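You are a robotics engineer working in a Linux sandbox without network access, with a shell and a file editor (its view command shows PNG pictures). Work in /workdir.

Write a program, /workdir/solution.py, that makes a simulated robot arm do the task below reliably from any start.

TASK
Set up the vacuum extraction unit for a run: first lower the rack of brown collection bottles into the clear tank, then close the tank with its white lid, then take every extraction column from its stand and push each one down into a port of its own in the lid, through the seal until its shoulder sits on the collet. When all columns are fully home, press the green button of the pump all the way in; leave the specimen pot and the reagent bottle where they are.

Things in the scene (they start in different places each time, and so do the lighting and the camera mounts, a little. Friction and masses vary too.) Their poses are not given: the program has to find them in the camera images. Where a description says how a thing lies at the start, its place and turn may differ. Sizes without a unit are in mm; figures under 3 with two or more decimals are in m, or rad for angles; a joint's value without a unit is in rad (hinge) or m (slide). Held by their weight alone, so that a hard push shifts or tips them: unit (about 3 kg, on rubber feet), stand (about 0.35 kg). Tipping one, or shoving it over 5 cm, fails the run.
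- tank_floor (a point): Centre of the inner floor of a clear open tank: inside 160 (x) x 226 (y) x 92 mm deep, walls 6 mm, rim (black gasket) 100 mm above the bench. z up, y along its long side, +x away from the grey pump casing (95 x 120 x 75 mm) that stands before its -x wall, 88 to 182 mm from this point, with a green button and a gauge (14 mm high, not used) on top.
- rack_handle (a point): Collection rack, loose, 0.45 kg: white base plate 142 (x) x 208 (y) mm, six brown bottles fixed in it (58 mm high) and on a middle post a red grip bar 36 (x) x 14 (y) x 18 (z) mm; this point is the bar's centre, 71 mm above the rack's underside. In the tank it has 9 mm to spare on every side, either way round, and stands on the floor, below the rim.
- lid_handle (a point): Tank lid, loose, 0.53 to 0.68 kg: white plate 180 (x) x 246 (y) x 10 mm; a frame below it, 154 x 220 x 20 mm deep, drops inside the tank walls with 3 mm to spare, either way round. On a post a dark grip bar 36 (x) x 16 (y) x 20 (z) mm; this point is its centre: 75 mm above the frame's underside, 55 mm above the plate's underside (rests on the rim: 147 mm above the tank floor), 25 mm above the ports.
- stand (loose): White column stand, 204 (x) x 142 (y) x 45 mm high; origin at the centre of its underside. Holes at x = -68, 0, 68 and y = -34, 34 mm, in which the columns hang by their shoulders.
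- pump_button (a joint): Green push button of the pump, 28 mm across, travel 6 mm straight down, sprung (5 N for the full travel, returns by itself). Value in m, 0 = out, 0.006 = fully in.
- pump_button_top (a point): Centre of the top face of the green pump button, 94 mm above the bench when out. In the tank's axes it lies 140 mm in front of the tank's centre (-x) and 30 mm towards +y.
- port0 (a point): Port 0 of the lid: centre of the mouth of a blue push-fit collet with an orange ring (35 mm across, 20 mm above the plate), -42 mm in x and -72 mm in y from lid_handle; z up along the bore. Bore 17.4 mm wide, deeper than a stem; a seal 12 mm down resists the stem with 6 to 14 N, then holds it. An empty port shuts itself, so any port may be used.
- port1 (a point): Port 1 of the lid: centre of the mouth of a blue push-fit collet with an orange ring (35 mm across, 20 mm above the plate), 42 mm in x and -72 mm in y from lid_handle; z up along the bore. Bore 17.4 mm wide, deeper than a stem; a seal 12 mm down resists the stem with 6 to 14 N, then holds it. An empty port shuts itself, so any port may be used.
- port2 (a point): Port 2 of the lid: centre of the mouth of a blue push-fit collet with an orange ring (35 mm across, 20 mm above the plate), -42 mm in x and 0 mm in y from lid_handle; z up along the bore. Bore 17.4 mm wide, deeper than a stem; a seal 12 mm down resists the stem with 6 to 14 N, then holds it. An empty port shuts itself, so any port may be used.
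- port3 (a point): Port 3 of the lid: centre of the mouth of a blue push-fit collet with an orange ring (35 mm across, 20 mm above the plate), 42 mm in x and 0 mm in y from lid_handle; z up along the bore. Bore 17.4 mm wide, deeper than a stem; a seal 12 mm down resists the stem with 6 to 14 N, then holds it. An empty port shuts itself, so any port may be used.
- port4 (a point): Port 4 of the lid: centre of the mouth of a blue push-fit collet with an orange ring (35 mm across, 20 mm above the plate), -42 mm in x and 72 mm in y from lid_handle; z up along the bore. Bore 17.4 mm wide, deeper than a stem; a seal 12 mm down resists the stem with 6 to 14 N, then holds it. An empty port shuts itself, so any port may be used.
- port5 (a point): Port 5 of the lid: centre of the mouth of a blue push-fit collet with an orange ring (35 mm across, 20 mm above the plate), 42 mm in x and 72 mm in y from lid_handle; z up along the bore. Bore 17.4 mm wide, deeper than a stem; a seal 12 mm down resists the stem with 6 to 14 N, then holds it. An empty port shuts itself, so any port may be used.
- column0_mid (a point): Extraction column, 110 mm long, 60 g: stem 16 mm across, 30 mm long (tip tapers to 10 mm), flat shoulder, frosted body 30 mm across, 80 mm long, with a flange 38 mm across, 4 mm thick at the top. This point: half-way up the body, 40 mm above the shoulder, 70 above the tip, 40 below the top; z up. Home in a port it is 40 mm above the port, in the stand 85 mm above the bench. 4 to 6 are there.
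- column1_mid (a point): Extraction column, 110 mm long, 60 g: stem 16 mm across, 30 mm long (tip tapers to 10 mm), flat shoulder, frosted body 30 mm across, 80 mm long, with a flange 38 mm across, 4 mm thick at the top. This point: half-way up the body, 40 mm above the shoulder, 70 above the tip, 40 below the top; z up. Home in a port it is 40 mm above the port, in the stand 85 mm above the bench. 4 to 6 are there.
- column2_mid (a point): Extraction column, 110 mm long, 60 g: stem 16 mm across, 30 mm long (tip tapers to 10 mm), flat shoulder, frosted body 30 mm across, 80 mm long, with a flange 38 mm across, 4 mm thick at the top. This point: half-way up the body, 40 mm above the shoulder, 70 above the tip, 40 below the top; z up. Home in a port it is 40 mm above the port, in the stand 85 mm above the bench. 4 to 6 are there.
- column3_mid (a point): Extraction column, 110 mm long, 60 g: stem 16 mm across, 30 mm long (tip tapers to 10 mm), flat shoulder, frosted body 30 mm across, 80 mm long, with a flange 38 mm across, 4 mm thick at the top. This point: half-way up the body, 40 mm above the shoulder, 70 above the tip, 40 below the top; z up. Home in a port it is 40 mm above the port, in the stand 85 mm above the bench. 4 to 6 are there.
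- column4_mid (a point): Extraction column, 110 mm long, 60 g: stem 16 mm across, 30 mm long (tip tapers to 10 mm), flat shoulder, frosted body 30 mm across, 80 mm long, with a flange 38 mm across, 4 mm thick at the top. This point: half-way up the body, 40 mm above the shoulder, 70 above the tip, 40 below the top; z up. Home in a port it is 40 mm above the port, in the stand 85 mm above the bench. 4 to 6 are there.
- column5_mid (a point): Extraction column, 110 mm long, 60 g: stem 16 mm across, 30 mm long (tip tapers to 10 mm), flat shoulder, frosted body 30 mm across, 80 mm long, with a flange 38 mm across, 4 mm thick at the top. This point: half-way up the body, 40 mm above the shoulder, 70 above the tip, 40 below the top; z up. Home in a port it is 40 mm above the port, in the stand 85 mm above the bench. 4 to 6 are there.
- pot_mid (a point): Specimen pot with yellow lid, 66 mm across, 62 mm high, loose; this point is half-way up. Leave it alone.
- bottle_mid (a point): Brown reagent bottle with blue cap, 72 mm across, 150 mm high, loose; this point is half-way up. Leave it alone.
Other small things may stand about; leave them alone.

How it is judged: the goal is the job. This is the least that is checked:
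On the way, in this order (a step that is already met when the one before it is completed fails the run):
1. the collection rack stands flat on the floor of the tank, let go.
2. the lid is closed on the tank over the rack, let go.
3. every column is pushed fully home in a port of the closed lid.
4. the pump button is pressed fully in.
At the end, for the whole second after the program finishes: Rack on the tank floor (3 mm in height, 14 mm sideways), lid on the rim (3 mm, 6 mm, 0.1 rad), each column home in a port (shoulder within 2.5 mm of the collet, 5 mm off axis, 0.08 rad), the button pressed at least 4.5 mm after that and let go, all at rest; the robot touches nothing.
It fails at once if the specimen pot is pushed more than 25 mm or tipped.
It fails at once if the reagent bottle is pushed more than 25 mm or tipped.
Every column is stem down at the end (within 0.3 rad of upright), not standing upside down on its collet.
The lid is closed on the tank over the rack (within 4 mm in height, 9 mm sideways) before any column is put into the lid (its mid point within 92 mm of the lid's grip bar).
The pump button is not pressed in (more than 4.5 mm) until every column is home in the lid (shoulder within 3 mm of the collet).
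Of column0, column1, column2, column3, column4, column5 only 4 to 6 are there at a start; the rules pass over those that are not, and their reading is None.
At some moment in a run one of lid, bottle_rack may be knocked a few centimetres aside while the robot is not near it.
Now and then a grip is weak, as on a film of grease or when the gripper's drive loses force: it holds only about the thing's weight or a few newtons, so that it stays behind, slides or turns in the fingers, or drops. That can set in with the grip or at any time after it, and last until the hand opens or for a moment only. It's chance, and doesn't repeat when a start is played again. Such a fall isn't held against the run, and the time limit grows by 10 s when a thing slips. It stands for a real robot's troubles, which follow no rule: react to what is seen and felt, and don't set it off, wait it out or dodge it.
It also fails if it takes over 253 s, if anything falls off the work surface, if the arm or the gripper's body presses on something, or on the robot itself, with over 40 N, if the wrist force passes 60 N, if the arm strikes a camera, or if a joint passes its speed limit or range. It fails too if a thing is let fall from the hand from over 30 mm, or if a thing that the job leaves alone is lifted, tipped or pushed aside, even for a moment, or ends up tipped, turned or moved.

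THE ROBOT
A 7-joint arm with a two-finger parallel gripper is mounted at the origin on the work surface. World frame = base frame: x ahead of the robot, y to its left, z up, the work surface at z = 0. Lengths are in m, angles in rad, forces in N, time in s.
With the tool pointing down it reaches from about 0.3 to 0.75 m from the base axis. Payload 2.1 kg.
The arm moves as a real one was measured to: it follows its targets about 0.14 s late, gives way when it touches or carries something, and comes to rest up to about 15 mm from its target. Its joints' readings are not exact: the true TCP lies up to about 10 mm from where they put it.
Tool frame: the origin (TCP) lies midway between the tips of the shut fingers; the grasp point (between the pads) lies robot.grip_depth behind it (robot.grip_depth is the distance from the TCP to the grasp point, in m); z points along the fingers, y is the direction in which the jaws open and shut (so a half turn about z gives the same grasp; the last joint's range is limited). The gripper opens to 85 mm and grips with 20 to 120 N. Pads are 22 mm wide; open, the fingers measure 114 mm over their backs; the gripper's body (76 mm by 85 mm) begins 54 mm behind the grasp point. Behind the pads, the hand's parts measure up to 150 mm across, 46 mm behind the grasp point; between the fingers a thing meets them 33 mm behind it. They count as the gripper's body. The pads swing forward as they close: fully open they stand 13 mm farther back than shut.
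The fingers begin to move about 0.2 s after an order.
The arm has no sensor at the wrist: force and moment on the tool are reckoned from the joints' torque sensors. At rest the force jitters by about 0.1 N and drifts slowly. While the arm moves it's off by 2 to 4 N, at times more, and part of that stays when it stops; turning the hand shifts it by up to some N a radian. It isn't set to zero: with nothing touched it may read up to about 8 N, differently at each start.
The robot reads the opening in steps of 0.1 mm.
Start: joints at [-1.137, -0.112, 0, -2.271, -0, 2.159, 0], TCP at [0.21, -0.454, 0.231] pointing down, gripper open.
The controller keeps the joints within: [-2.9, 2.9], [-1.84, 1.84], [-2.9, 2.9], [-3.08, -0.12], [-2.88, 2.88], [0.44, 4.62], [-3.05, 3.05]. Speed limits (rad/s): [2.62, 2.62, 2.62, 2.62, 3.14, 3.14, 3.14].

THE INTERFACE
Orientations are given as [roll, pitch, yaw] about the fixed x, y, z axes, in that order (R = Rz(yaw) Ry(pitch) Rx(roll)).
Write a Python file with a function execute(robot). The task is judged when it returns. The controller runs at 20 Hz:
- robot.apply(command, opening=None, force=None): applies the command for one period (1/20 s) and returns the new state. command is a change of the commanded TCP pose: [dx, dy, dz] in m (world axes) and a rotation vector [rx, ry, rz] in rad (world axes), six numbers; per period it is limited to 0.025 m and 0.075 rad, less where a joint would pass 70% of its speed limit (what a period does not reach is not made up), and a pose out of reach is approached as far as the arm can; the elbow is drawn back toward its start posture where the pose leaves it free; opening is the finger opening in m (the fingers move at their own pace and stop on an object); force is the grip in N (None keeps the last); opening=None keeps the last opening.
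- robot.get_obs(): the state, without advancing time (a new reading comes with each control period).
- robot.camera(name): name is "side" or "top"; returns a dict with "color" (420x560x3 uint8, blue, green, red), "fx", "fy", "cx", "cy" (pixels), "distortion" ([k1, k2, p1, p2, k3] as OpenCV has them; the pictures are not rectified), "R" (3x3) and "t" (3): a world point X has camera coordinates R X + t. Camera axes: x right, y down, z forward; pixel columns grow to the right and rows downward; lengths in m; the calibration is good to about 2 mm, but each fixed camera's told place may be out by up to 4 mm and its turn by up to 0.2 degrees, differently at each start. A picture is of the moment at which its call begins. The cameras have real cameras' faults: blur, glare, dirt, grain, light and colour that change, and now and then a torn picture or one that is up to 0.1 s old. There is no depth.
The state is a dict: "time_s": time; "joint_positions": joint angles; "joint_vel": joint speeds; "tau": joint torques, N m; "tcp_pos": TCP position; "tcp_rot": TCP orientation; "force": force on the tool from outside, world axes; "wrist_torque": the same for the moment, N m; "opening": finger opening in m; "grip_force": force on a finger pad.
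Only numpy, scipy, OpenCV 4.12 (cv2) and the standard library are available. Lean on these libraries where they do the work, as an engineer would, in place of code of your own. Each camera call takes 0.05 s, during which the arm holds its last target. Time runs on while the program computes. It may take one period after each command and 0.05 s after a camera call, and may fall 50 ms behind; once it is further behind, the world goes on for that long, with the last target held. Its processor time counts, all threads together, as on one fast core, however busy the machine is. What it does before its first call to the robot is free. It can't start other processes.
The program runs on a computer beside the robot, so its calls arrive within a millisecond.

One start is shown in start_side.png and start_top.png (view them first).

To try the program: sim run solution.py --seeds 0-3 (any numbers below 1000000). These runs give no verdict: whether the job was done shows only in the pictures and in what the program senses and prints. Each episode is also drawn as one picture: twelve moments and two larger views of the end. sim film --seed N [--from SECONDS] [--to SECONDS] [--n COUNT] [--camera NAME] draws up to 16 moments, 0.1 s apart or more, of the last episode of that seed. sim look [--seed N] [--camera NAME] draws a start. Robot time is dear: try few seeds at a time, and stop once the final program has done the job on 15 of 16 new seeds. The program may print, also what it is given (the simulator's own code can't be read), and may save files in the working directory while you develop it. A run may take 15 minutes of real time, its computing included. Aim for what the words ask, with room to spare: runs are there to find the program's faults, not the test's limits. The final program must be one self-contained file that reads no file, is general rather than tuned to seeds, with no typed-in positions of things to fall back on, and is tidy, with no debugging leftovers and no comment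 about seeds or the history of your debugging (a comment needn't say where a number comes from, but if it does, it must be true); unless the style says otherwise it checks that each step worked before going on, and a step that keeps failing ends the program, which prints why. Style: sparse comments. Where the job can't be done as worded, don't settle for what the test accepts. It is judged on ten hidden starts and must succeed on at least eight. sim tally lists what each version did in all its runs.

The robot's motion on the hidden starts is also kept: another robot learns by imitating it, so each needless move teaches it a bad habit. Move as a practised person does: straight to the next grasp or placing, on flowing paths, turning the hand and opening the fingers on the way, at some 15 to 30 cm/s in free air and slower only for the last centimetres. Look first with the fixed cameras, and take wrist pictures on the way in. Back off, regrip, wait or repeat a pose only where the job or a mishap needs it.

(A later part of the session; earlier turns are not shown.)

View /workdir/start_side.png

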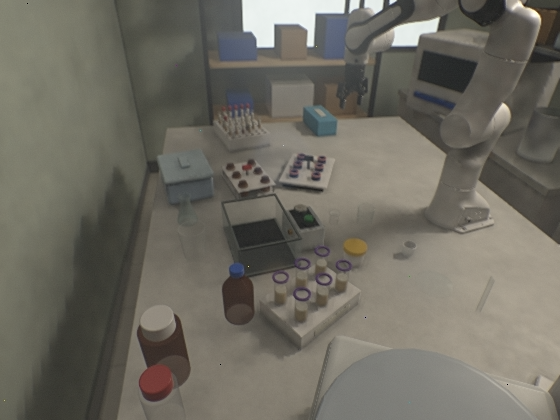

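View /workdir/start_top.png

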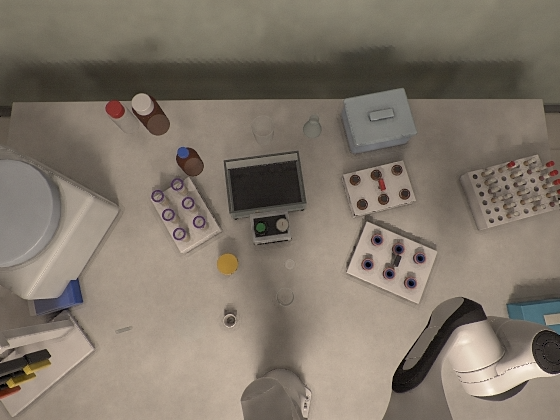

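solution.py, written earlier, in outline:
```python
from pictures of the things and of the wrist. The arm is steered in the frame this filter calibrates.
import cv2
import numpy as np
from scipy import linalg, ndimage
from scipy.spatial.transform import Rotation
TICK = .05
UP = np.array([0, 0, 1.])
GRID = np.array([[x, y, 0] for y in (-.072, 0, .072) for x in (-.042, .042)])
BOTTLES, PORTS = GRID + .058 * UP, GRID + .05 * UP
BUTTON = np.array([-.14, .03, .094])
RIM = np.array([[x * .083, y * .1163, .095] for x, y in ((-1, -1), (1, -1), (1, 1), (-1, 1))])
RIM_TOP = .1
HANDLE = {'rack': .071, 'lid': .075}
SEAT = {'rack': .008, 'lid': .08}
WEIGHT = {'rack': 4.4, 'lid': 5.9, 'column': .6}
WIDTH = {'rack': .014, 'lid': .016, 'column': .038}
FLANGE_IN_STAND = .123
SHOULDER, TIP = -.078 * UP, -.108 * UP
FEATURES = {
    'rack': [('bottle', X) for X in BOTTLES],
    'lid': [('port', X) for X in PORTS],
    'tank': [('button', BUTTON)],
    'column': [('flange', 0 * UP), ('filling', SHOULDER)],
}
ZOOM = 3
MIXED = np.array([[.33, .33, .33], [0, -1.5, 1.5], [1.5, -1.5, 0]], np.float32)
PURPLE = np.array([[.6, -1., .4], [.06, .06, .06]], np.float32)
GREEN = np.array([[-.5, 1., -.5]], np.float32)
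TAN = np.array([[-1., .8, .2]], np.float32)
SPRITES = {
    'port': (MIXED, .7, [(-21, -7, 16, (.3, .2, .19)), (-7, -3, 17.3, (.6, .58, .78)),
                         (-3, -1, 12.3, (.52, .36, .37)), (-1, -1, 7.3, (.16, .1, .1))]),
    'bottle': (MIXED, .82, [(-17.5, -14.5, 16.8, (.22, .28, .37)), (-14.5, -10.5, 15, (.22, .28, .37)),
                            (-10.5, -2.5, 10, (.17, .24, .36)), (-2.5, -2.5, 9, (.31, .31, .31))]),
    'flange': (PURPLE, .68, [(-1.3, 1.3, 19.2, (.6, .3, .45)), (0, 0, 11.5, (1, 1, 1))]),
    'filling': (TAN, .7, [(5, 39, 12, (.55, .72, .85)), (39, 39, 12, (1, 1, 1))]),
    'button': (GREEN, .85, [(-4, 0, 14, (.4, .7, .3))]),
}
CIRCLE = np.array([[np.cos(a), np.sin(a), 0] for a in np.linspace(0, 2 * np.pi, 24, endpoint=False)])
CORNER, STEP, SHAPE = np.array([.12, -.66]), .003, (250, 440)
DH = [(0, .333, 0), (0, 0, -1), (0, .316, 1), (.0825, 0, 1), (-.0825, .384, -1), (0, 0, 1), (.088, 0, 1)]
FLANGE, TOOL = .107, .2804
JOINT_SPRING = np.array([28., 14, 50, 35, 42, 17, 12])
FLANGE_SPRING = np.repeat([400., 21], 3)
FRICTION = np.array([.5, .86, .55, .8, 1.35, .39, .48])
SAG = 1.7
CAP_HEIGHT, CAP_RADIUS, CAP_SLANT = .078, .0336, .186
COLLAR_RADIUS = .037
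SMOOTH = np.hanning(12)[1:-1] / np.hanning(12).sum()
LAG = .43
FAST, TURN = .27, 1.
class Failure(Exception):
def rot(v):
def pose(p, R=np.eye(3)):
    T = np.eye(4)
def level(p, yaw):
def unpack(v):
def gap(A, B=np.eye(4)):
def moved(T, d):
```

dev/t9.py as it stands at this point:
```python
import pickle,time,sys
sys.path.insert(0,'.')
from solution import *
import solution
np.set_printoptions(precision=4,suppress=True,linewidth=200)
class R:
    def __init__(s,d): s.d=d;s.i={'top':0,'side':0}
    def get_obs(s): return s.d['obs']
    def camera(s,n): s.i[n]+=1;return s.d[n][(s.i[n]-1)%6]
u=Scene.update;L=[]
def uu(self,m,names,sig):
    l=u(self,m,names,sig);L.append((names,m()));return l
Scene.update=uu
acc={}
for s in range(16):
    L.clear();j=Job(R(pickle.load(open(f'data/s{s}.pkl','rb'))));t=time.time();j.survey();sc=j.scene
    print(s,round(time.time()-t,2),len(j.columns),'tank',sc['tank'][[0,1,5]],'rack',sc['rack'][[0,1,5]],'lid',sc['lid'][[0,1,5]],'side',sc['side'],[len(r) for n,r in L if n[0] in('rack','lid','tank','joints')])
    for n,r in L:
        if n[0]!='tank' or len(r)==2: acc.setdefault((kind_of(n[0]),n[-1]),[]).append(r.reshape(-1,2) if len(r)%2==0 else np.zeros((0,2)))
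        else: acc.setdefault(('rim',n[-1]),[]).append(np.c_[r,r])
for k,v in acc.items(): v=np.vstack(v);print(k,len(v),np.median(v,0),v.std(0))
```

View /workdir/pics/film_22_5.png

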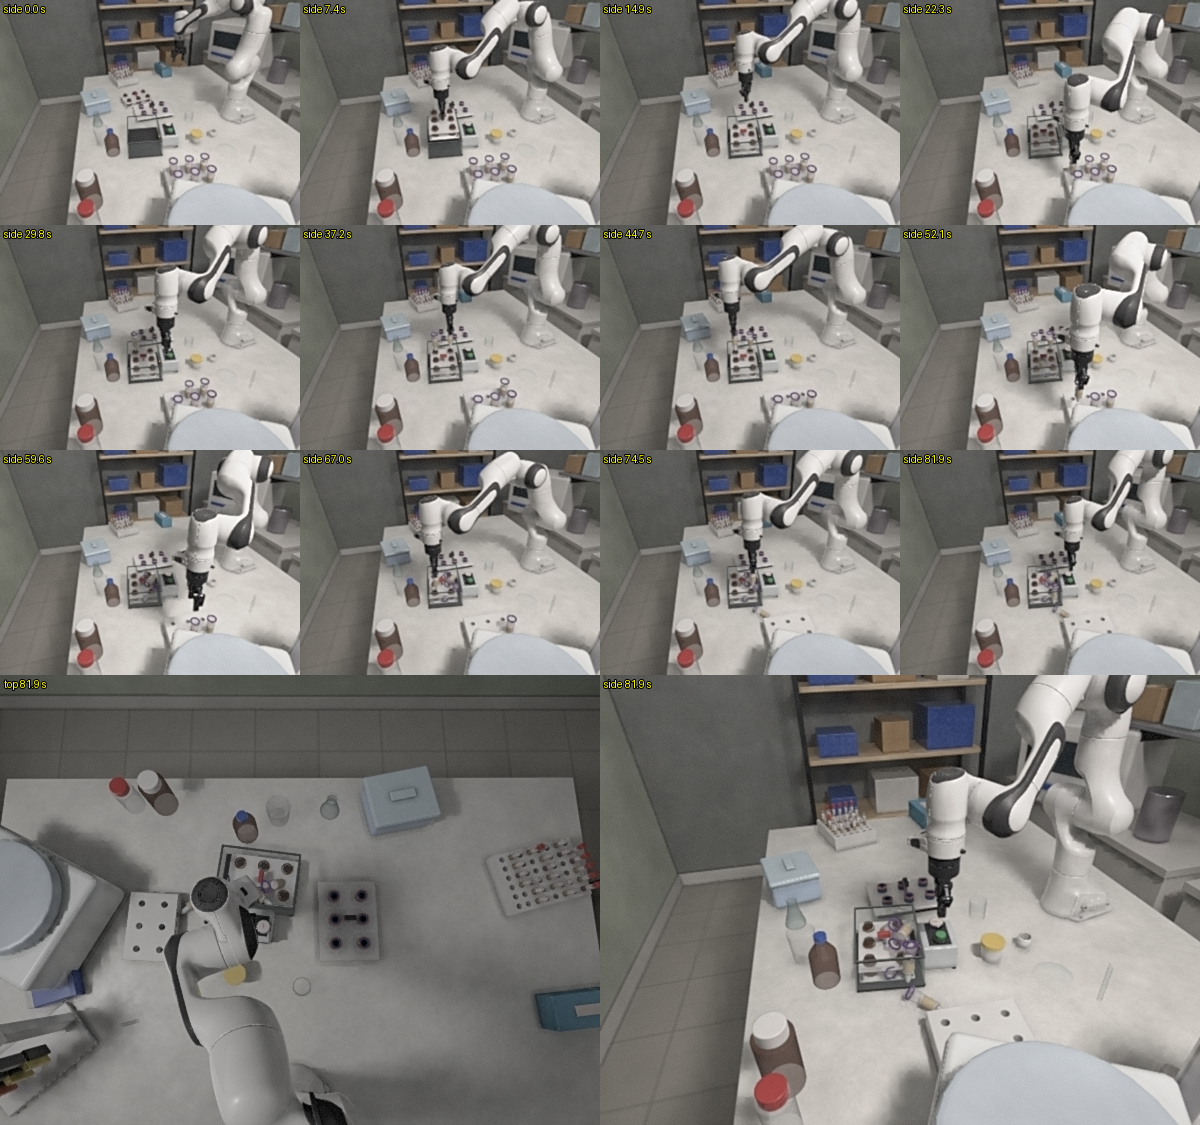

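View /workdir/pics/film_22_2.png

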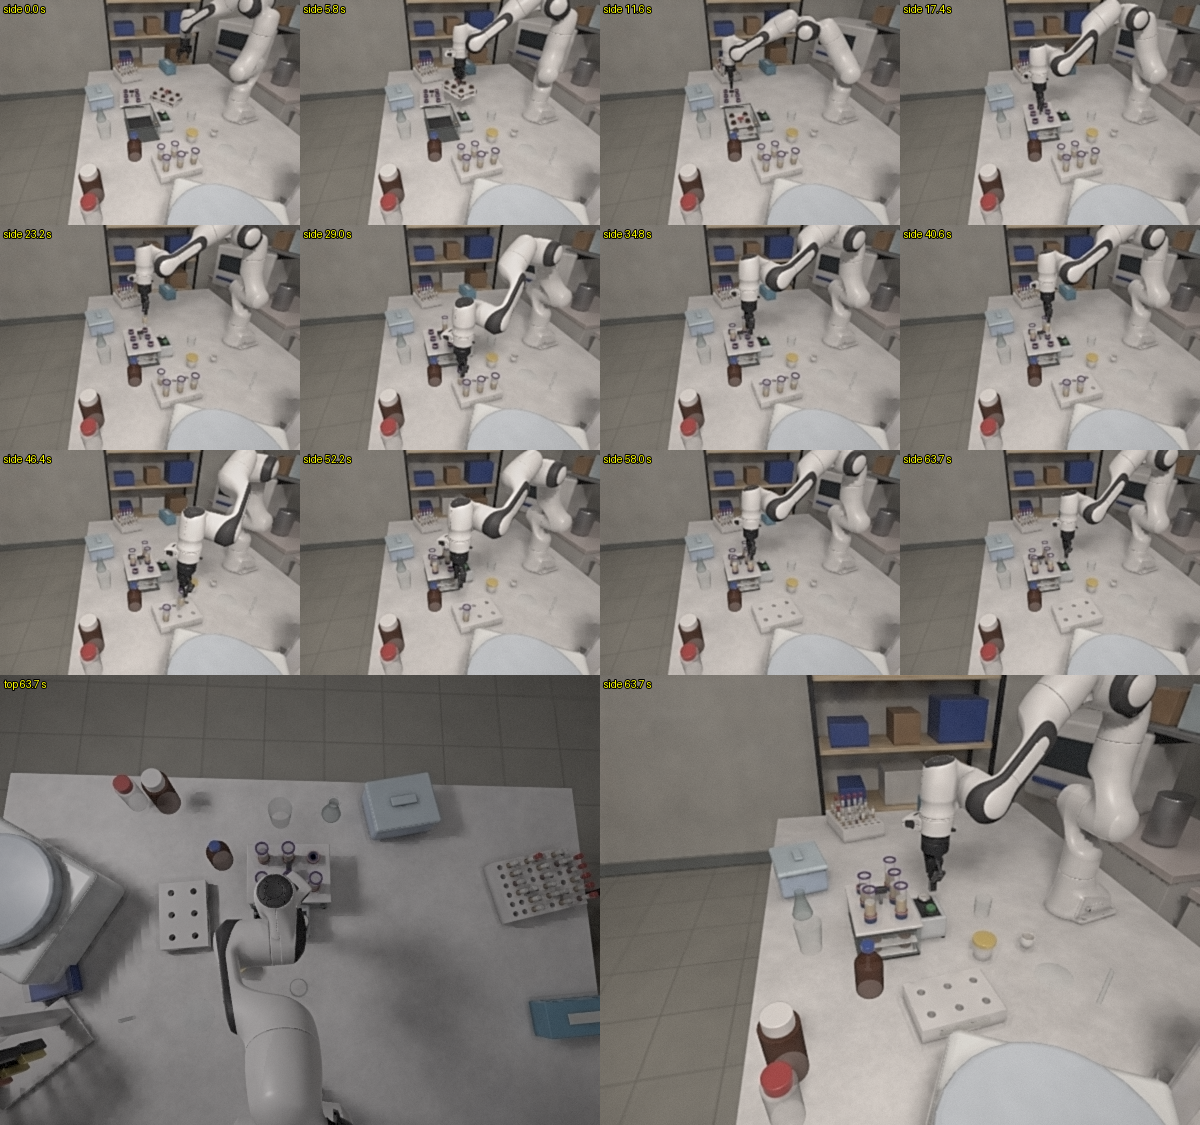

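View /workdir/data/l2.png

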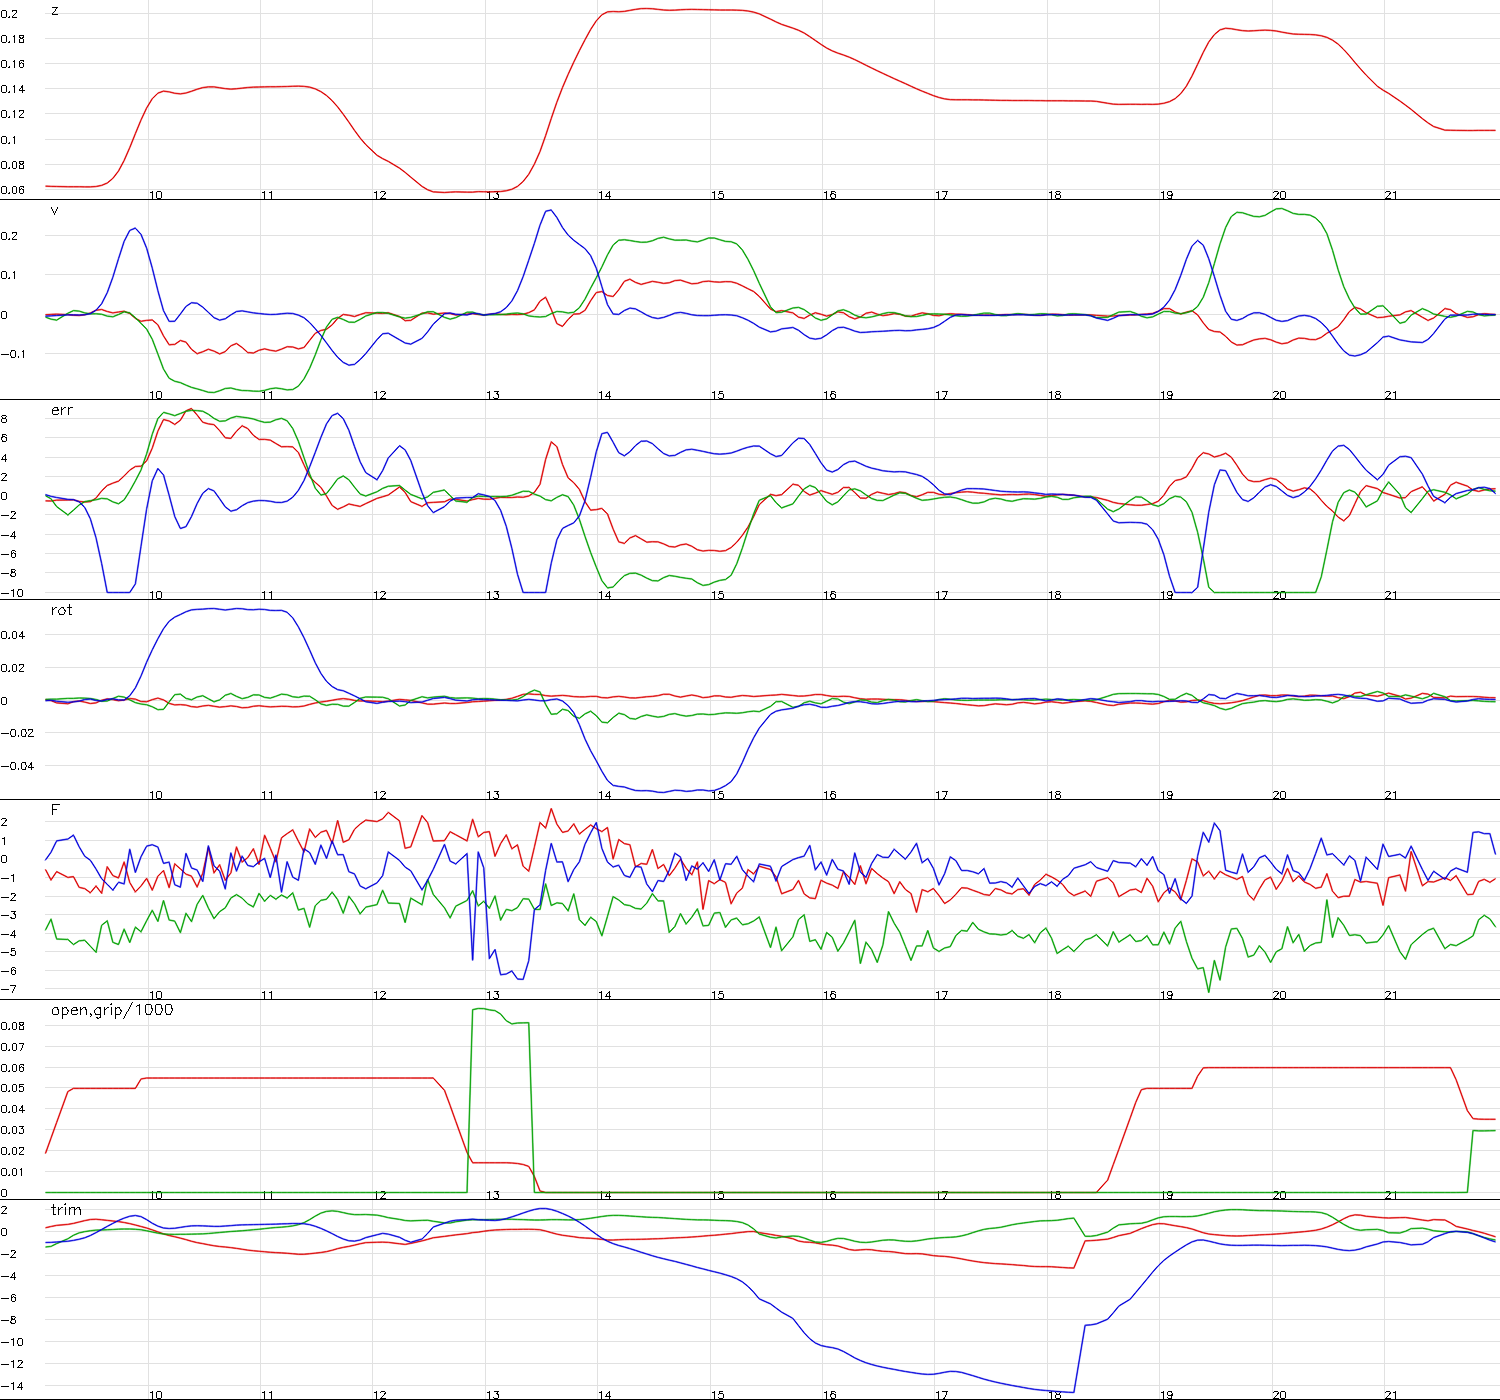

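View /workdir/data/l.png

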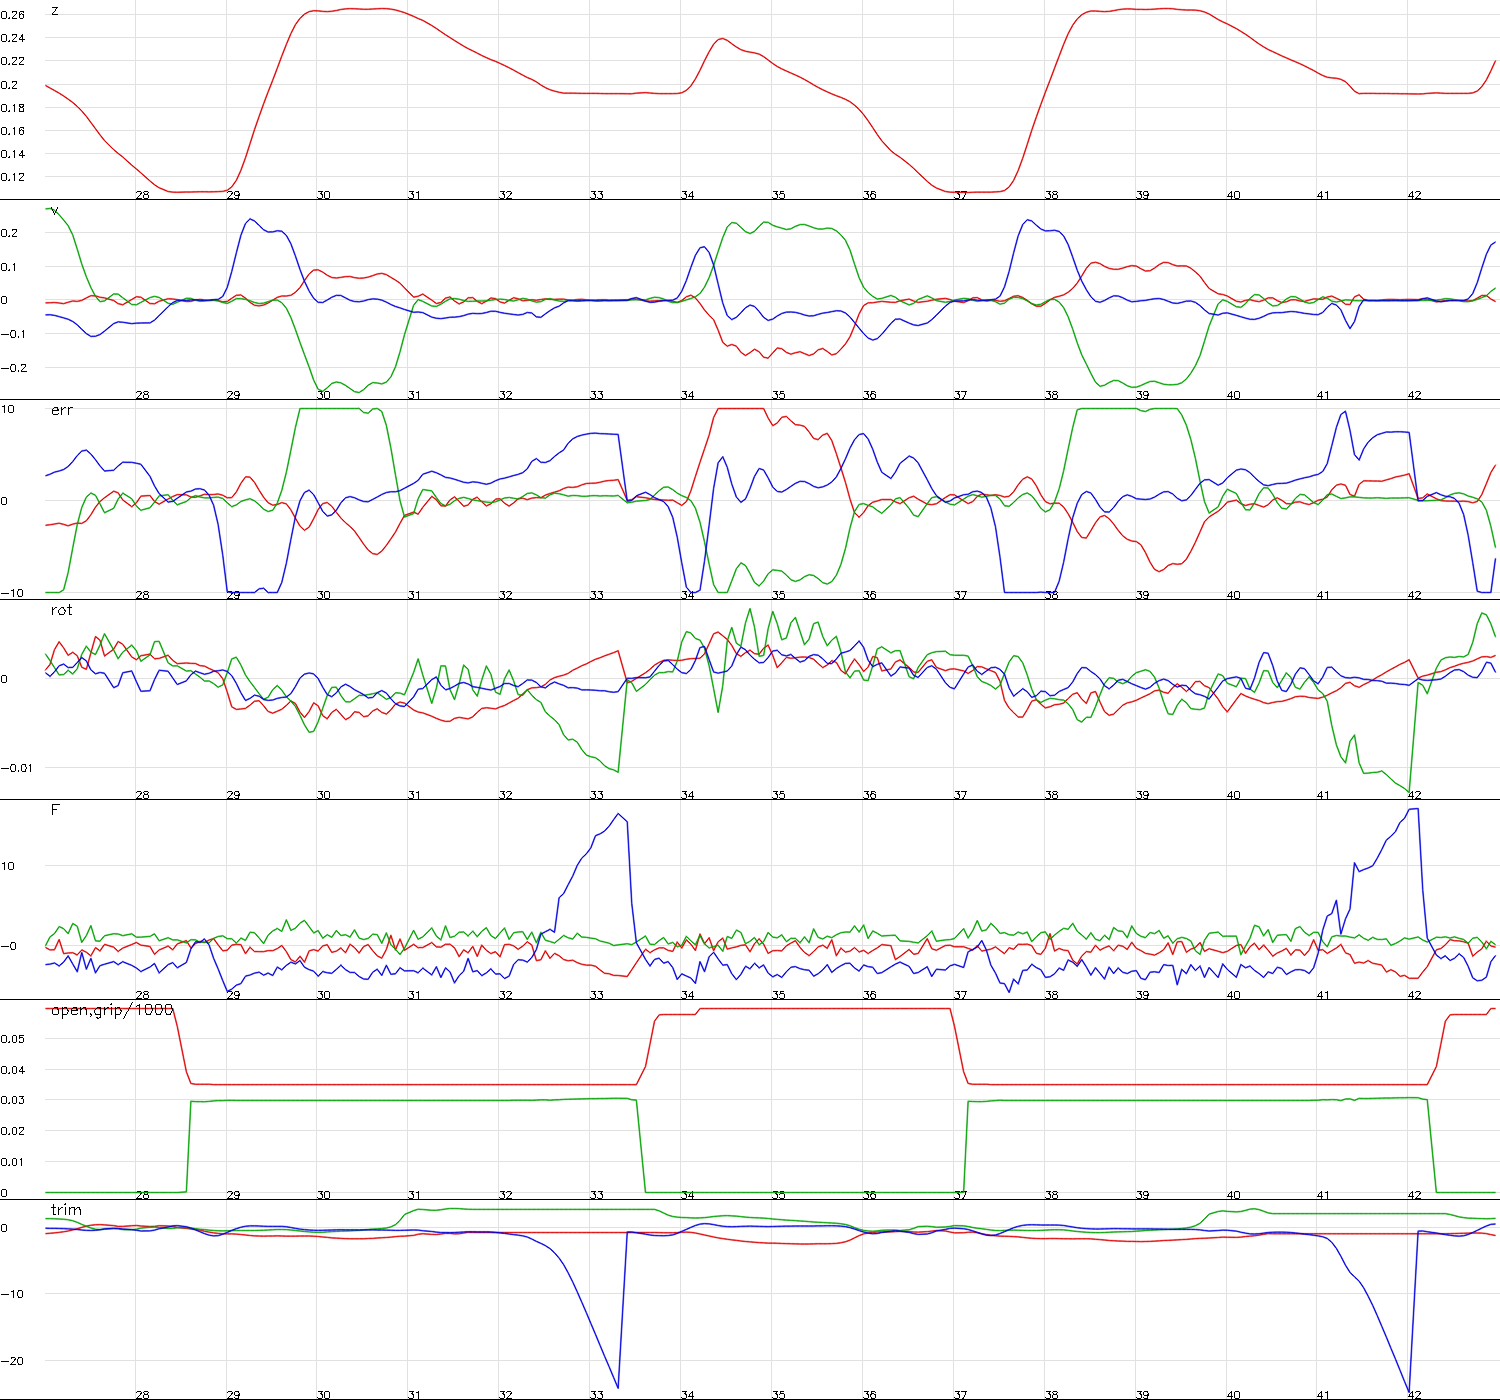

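```bash
cd /workdir; cat > dev/t13.py <<'E'
import pickle,sys
sys.path.insert(0,'.')
from solution import *
def tints(im):
    im=cv2.GaussianBlur(im,(0,0),.7);b,g,r=cv2.split(im);lum=(b+g+r)/3+.15
    ch=[]
    for c in((b-g)/lum,(r-g)/lum):
        base=ndimage.median_filter(c[::8,::8],9);ch.append(c-cv2.resize(base,c.shape[::-1]))
    B,R=ch
    return np.minimum(B,1.6*R),np.minimum(-B,2*R),lum
rows=[]
for key,cam,times in(('-0.02590','side',[31.,48.3,56.4]),('-0.05165','side',[32,41,49.4]),('-0.00155','side',[31.7,39.8,48]),('-0.00681','side',[71,79]),('-0.00681','top',[79])):
  D=pickle.load(open(f'data/run_{key}.pkl','rb'))
  for t in times:
    n,o,c,x,part,held=min([p for p in D['pics'] if p[0]==cam],key=lambda p:abs(p[1]['time_s']-t))
    S=Scene();S.x,S.part,S.held=x,part,held;v=View(n,[c],o);u=v.project(S.hand(o)[:3,3]-.04*UP if key!='-0.00681' else [.56,.25,.02])[0].astype(int)
    p,t_,l=tints(v.image);sl=np.s_[u[1]-40:u[1]+40,u[0]-30:u[0]+30]
    print(key,p[sl].max().round(2),t_[sl].max().round(2),p[sl][:10].std().round(3),t_[sl][:10].std().round(3))
    m=np.dstack([p/.3,t_/.3,t_/.3+p/.6])[sl]
    rows.append(cv2.resize(np.hstack([c['color'][sl],(m.clip(0,1)*255).astype(np.uint8)]),None,fx=4,fy=4,interpolation=cv2.INTER_NEAREST))
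cv2.imwrite('data/l.png',np.vstack([np.hstack(rows[i:i+3]) for i in range(0,12,3)]))
E
python3 dev/t13.py
```

View /workdir/data/l.png

```text
-0.02590 0.22 0.18 0.011 0.017
-0.02590 0.24 0.18 0.01 0.016
-0.02590 0.28 0.17 0.01 0.015
-0.05165 0.15 0.54 0.104 0.129
-0.05165 0.33 0.39 0.105 0.113
-0.05165 0.2 0.53 0.176 0.187
-0.00155 0.2 0.16 0.012 0.016
-0.00155 0.2 0.17 0.037 0.05
-0.00155 0.27 0.15 0.012 0.017
-0.00681 0.26 0.17 0.071 0.065
-0.00681 0.22 0.18 0.053 0.051
-0.00681 0.11 0.07 0.013 0.016
```

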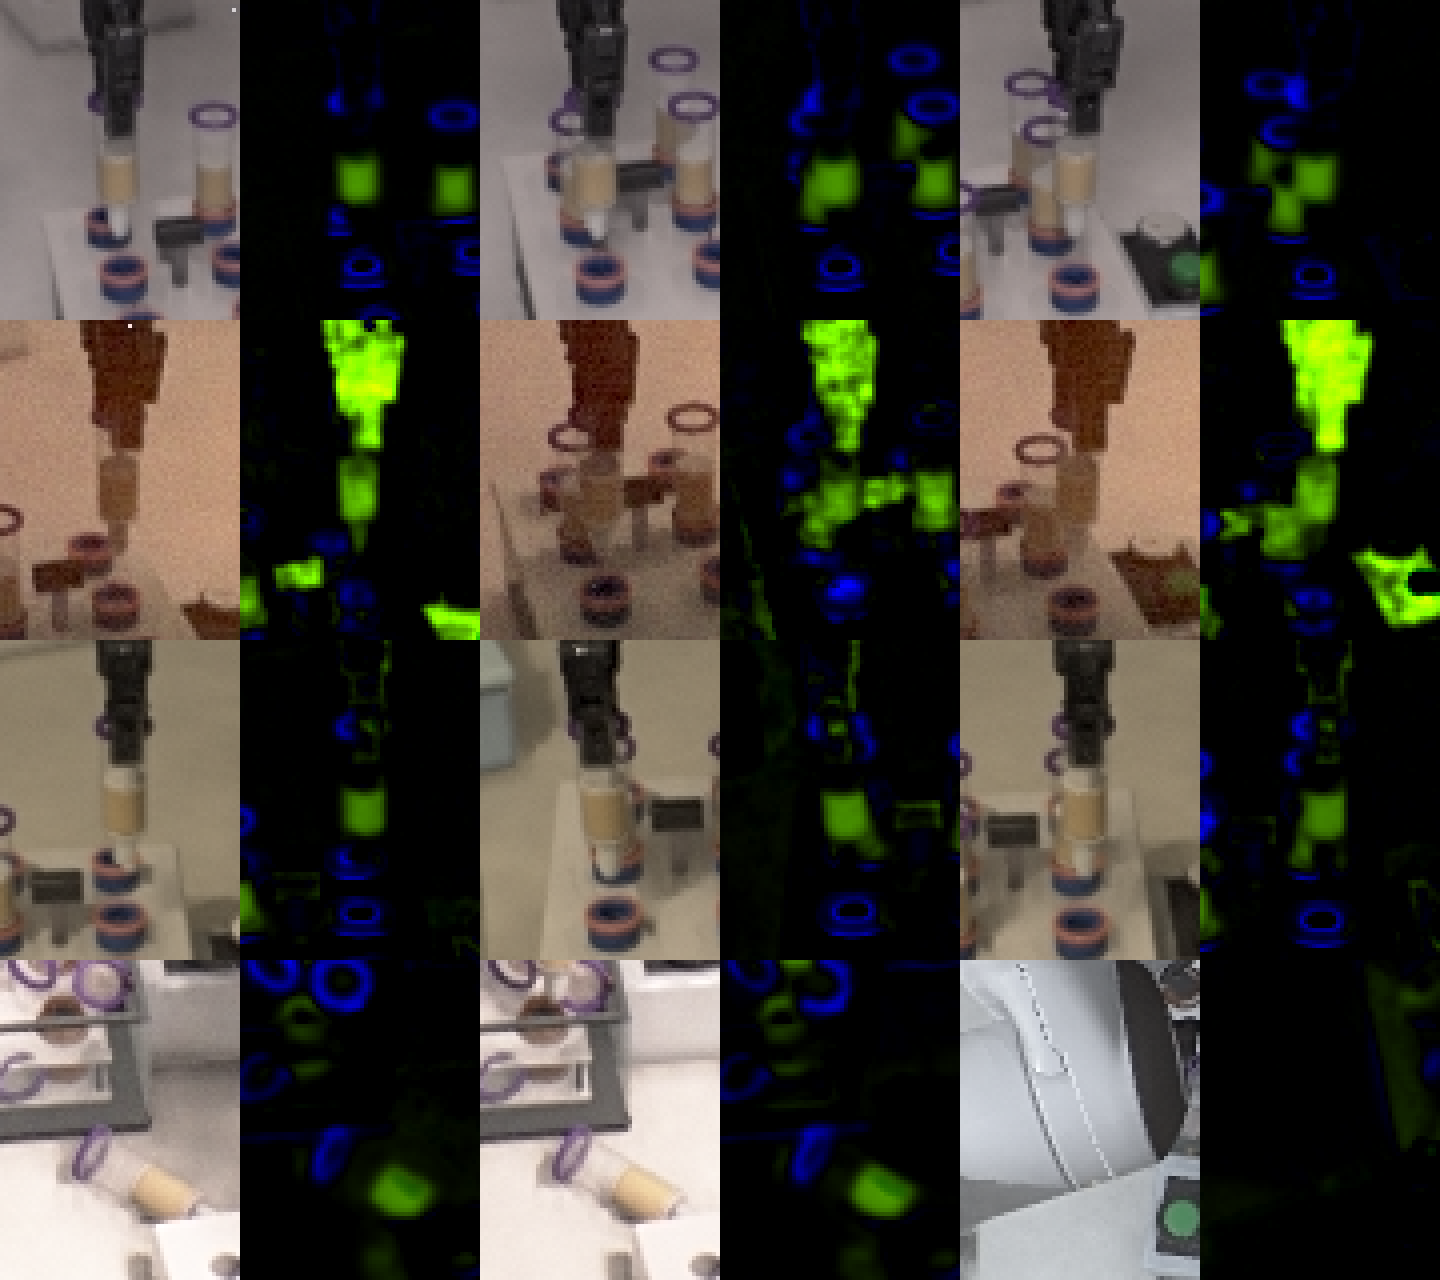

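```bash
cd /workdir; cat > dev/t14.py <<'E'
import pickle,sys,time
sys.path.insert(0,'.')
from solution import *
np.set_printoptions(precision=1,suppress=True,linewidth=200)
RING=CIRCLE[::2]*.017
def tints(self,X,size):
    u,v=np.round(self.project(X)[0]).astype(int);box=np.s_[max(v-size,0):v+size,max(u-size,0):u+size]
    b,g,r=cv2.split(cv2.GaussianBlur(self.image[box],(0,0),.7));light=(b+g+r)/3
    rows,cols=np.indices(light.shape)/size
    A=np.dstack([np.ones_like(light),light,rows,cols]);C=np.dstack([b-g,r-g])
    a,c=A[::3,::3].reshape(-1,4),C[::3,::3].reshape(-1,2);w=np.ones((len(a),1))
    for _ in range(5):
        fit=np.linalg.lstsq(a*w,c*w,rcond=None)[0];w=1/np.sqrt(1+((a@fit-c)**2).sum(1,keepdims=True)/.02**2)
    B,R=np.moveaxis((C-A@fit)/(light+.3)[...,None],2,0)
    out=np.zeros((2,*self.image.shape[:2]),np.float32)
    out[0][box]=np.minimum(B,1.6*R)/.1;out[1][box]=np.minimum(-B,2*R)/.1
    return out.clip(0,1)-.45
def blank(self,m,X):
    cv2.fillConvexPoly(m,cv2.convexHull(np.round(self.project(X)*8).astype(np.int32)),0,cv2.LINE_8,3)
def track(S,v,name,seated):
    H=S.hand(v.obs);T=S.pose(name,v.obs);E=tints(v,place(T,-.04*UP),42)
    for c in seated:
        C=S.pose(c);blank(v,E[0],place(C,CIRCLE*.021));blank(v,E[1],place(C,np.vstack([CIRCLE*.013-.075*UP,CIRCLE*.013-.042*UP])))
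    for m in E: blank(v,m,place(H,np.array([[x,y,z] for x in(-.011,.011) for y in(.018,.031) for z in(0,.07)])))
    fill=np.array([[x,0,z] for x in np.linspace(-.0105,.0105,4) for z in np.linspace(-.077,-.041,6)])
    g=np.array(np.meshgrid(S[name][0]+np.arange(-2,3)*.002,np.arange(-.002,.038,.001),np.arange(-.36,.361,.015),indexing='ij')).reshape(3,-1)
    g=np.c_[S[name][[0,2,4]],g]
    uv=v.project(place(H,np.vstack([np.zeros(3),np.eye(3)*.01])-.03*UP));J=((uv[1:]-uv[0])/.01).astype(np.float32);o=(uv[0]+.03*J[2]).astype(np.float32)
    tot=0
    for m,X,w in((E[0],RING,.7),(E[1],fill,1)):
        c,s=np.cos(g[2])[:,None],np.sin(g[2])[:,None]
        x=(g[0][:,None]+c*X[:,0]+s*X[:,2]).astype(np.float32);z=(g[1][:,None]-s*X[:,0]+c*X[:,2]).astype(np.float32);y=X[:,1].astype(np.float32)
        tot=tot+w*cv2.remap(m,o[0]+x*J[0,0]+y*J[1,0]+z*J[2,0],o[1]+x*J[0,1]+y*J[1,1]+z*J[2,1],cv2.INTER_LINEAR).sum(1)
    tot=tot-.5*((g[0]-g[0,0])/.004)**2
    p=np.exp((tot-tot.max())/.35);p/=p.sum();f=np.array([g[0],g[1],g[0]-.108*np.sin(g[2])]);m=f@p;sd=np.sqrt(((f-m[:,None])**2)@p)
    return (m-f[:,0])*1e3,sd*1e3,tot[0],tot.max()
for key in('0.01900','-0.02590','-0.05165','-0.00155'):
  D=pickle.load(open(f'data/run_{key}.pkl','rb'));print(key)
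  for n,o,c,x,part,held in D['pics']:
    if n=='side' and held and 'col' in held:
        S=Scene();S.x,S.part,S.held=x,part,held;v=View(n,[c],o);v.correct(S[n]);S.x=x.copy();S.x[part[held][4]]=0
        t=time.time();r=track(S,v,held,[k for k in part if 'col' in k and k!=held and S[k][2]>.18]);print('%.2f'%o['time_s'],held,'%.3f'%S.hand(o)[2,3],r[0],r[1],'%.1f %.1f'%r[2:],'%.3f'%(time.time()-t))
E
python3 dev/t14.py
```

```text
0.01900
21.72 column0 0.260 [ -0.1 -16.7  -0.8] [1.6 1.5 3. ] -2.3 5.8 0.027
22.12 column0 0.244 [ -0.1 -16.8  -1.6] [1.7 1.5 3.4] -2.7 4.9 0.019
-0.02590
22.86 column0 0.254 [ 0.2 -2.9  2. ] [1.3 2.  2.3] 7.9 8.7 0.016
31.16 column4 0.253 [ 0.4 -3.3  0.9] [1.4 1.8 2.3] 8.3 9.2 0.020
39.81 column2 0.258 [ 0.1 -4.5  2.9] [1.3 2.4 2.5] 6.9 8.3 0.016
48.31 column3 0.251 [ 1.3 -6.3 -1.3] [1.6 2.8 3.2] 3.2 4.3 0.020
56.06 column1 0.261 [-0.7 -4.7  2.6] [1.6 2.5 2.9] 6.9 7.8 0.017
-0.05165
23.63 column2 0.251 [-0.4 -2.   1.5] [1.6 3.4 4.1] 1.4 1.4 0.017
31.68 column3 0.262 [-0.3  0.9  2.8] [1.9 3.9 3.6] 0.2 0.3 0.015
40.88 column1 0.252 [  0.7 -10.5  26.3] [1.7 2.5 4.7] -5.1 -0.3 0.018
49.08 column0 0.261 [  0.4 -13.9  34.3] [1.9 2.9 5.5] -4.4 -0.7 0.018
-0.00155
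23.02 column3 0.253 [ 1.4 -3.6 -0. ] [1.6 2.3 2.3] 6.2 7.1 0.017
31.38 column1 0.260 [ 0.4 -3.2  1.7] [1.2 2.3 2.3] 6.0 6.5 0.016
39.62 column2 0.253 [ 0.1 -9.9 -0.8] [2.  2.9 3.9] -1.2 0.7 0.019
47.67 column0 0.260 [ 0.3 -8.   3.1] [1.9 3.2 2.8] 1.9 3.2 0.017
```

```bash
cd /workdir; sed '/^for key in/,$d' dev/t14.py > dev/t15.py; cat >> dev/t15.py <<'E'
out=[]
for key in('0.01900','-0.02590','-0.05165','-0.00155'):
  D=pickle.load(open(f'data/run_{key}.pkl','rb'))
  for n,o,c,x,part,held in D['pics']:
    if n=='side' and held and 'col' in held:
        S=Scene();S.x,S.part,S.held=x,part,held;v=View(n,[c],o);v.correct(S[n]);T=S.pose(held,o);X=place(T,-.04*UP)
        E=tints(v,X,42)+.45;u=v.project(X)[0].astype(int);sl=np.s_[u[1]-35:u[1]+35,u[0]-18:u[0]+18]
        im=cv2.resize(np.hstack([c['color'][sl],(np.dstack([E[0],E[1],E[1]])[sl]*255).astype(np.uint8)]),None,fx=5,fy=5,interpolation=cv2.INTER_NEAREST)
        for p in v.project(place(T,np.vstack([RING,[[x,0,z] for x in(-.0105,.0105) for z in(-.077,-.041)]]))):
            for dx in(0,180): cv2.circle(im,tuple(((p-u+[18.5,35.5])*5+[dx,0]).astype(int)),1,(0,0,255),-1)
        out.append(im)
out.append(out[0]*0)
cv2.imwrite('data/l.png',np.vstack([np.hstack(out[i:i+4]) for i in range(0,16,4)]))
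E
python3 dev/t15.py
```

View /workdir/data/l.png

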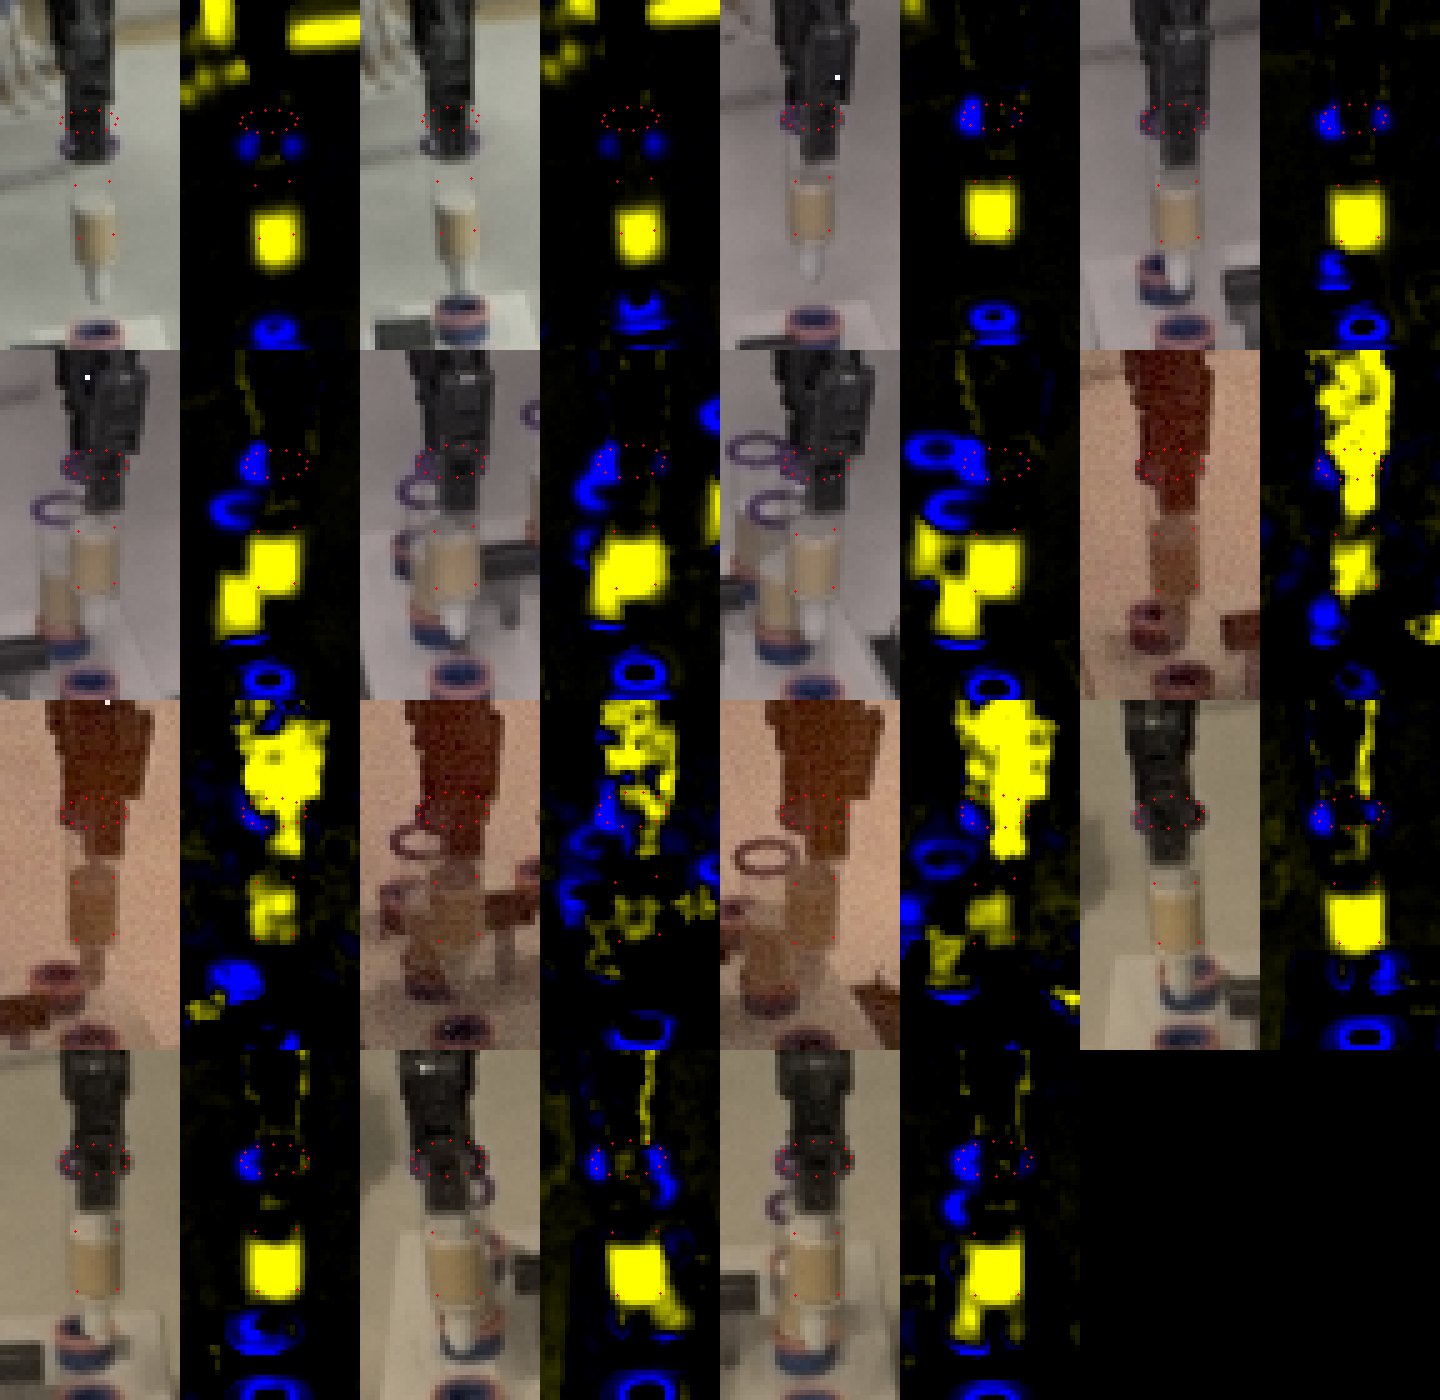

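```bash
cd /workdir; cat > dev/t16.py <<'E'
exec(open('dev/t9.py').read().split('u=Scene.update')[0])
for key in('-0.02590','-0.00155','-0.05165'):
    D=pickle.load(open(f'data/run_{key}.pkl','rb'));T=[k for k in D['ticks'][-70:] if k[3][2,3]<.106]
    print(' '.join('%.1f:%.1f'%(k[3][2,3]*1e3-94,k[0]['force'][2]) for k in T))
    # sag check and marks
    print({n:D['x'][D['part'][n]] for n in('top','side','joints','marks')})
for s in range(16):
    j=Job(R(pickle.load(open(f'data/s{s}.pkl','rb'))));j.survey();S=j.scene;t,v=j.still_views()
    p=t.plan(t.image,.15);b=cv2.GaussianBlur(p[...,0]-np.maximum(p[...,1],p[...,2]),(0,0),3)[:,200:];c=np.array(np.unravel_index(b.argmax(),b.shape))+[0,200];c=c*STEP+CORNER
    d=min((S[k][:2]-c for k in j.columns),key=np.linalg.norm);print(s,c,'to column',d,'in tank frame',place(np.linalg.inv(S.pose('tank')),np.r_[c,0])[:2])
    if s==0:
        P=lambda v,uv:(v.eye,unit(v.on_plane(uv,0)-v.eye))
        for a,b in(((120+1055/4,110+10/4),(150+143/4,130+160/4)),((120+945/4,110+122/4),(150+258/4,130+188/4))):
            (e1,d1),(e2,d2)=P(t,a),P(v,b);k=np.linalg.lstsq(np.c_[d1,-d2],e2-e1,rcond=None)[0];print('box',e1+d1*k[0],e2+d2*k[1])
E
python3 dev/t16.py
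```

```text
10.4:-2.1 8.4:-2.9 6.7:-1.5 5.2:-0.9 3.7:0.2 2.7:0.8 1.8:2.4 0.8:9.5 -0.4:12.8 -0.5:12.1 -0.4:2.8 -0.0:2.6 0.4:1.6 0.9:0.6 1.8:0.4 3.2:-2.3 5.4:-3.7 8.6:-3.4
{'top': array([-0.0034, -0.002 , -0.001 ,  0.0012,  0.0012, -0.0001]), 'side': array([-0.0017, -0.0022,  0.0017, -0.0012, -0.0036,  0.002 ]), 'joints': array([ 0.0051,  0.0025,  0.0039, -0.0025, -0.0004,  0.0029, -0.0014]), 'marks': array([-0.0015, -0.0008, -0.0042, -0.0057])}
10.4:0.7 8.6:1.4 6.8:0.6 5.0:2.8 3.4:2.5 2.2:3.7 1.3:4.5 0.5:4.8 -0.5:17.6 -1.5:14.7 -1.5:13.5 -1.4:5.4 -1.0:5.0 -0.5:4.0 0.2:2.6 1.1:1.5 2.5:0.3 4.7:-0.9 7.7:-1.0 12.0:-0.8
{'top': array([-0.0012, -0.0002, -0.0009, -0.0001,  0.0018, -0.0011]), 'side': array([-0.0002, -0.0037, -0.0011,  0.0028, -0.    ,  0.0017]), 'joints': array([ 0.0059,  0.0036,  0.0026, -0.0041, -0.0007,  0.002 , -0.0014]), 'marks': array([-0.0014, -0.0007, -0.0037, -0.0067])}
10.1:-0.4 8.2:-0.4 6.6:0.4 5.0:0.9 3.4:1.5 2.0:1.9 0.9:2.8 -0.0:3.7 -1.0:6.6 -2.2:14.4 -2.3:15.2 -2.3:15.1 -2.3:3.7 -1.9:3.4 -1.4:3.1 -0.9:2.3 -0.1:1.4 1.3:0.8 3.4:-1.4 6.5:-2.5 10.9:-1.2
{'top': array([ 0.0013, -0.0001,  0.0022, -0.0003,  0.0007,  0.0024]), 'side': array([ 0.0007,  0.0002, -0.0003, -0.0022, -0.0029, -0.0013]), 'joints': array([ 0.0021,  0.0031,  0.0059, -0.0058, -0.0002, -0.0002, -0.0006]), 'marks': array([-0.0019, -0.0002, -0.0031, -0.0067])}
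0 [0.717 0.234] to column [-0.1625 -0.0266] in tank frame [0.0753 0.2561]
box [ 0.8582 -0.3364  0.0893] [ 0.8577 -0.3363  0.089 ]
box [ 0.7596 -0.2421  0.1001] [ 0.7596 -0.2421  0.1001]
1 [0.684 0.243] to column [-0.157 -0.008] in tank frame [0.0179 0.288 ]
2 [0.69  0.237] to column [-0.1131  0.0753] in tank frame [0.0719 0.2145]
3 [0.672 0.276] to column [-0.1335  0.049 ] in tank frame [-0.0095  0.1873]
4 [0.66  0.261] to column [-0.1465  0.0965] in tank frame [0.0616 0.2255]
5 [0.774 0.153] to column [-0.2361  0.2419] in tank frame [0.16  0.064]
6 [0.717 0.24 ] to column [-0.215   0.1538] in tank frame [0.0986 0.2642]
7 [0.711 0.273] to column [-0.1052 -0.028 ] in tank frame [0.1393 0.2749]
8 [0.705 0.297] to column [-0.1081  0.0806] in tank frame [0.1043 0.1918]
9 [0.786 0.18 ] to column [-0.1868  0.1734] in tank frame [0.1829 0.0633]
10 [0.666 0.222] to column [-0.1449  0.1743] in tank frame [0.0627 0.2438]
11 [0.297 0.579] to column [ 0.0725 -0.1399] in tank frame [-0.4062  0.5695]
12 [0.717 0.261] to column [-0.2062  0.1553] in tank frame [0.1386 0.209 ]
13 [0.669 0.234] to column [-0.1901  0.0555] in tank frame [-0.0226  0.3274]
14 [0.303 0.576] to column [ 0.159  -0.1912] in tank frame [-0.3395  0.5125]
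15 [0.306 0.582] to column [ 0.0644 -0.1681] in tank frame [-0.3062  0.616 ]
```

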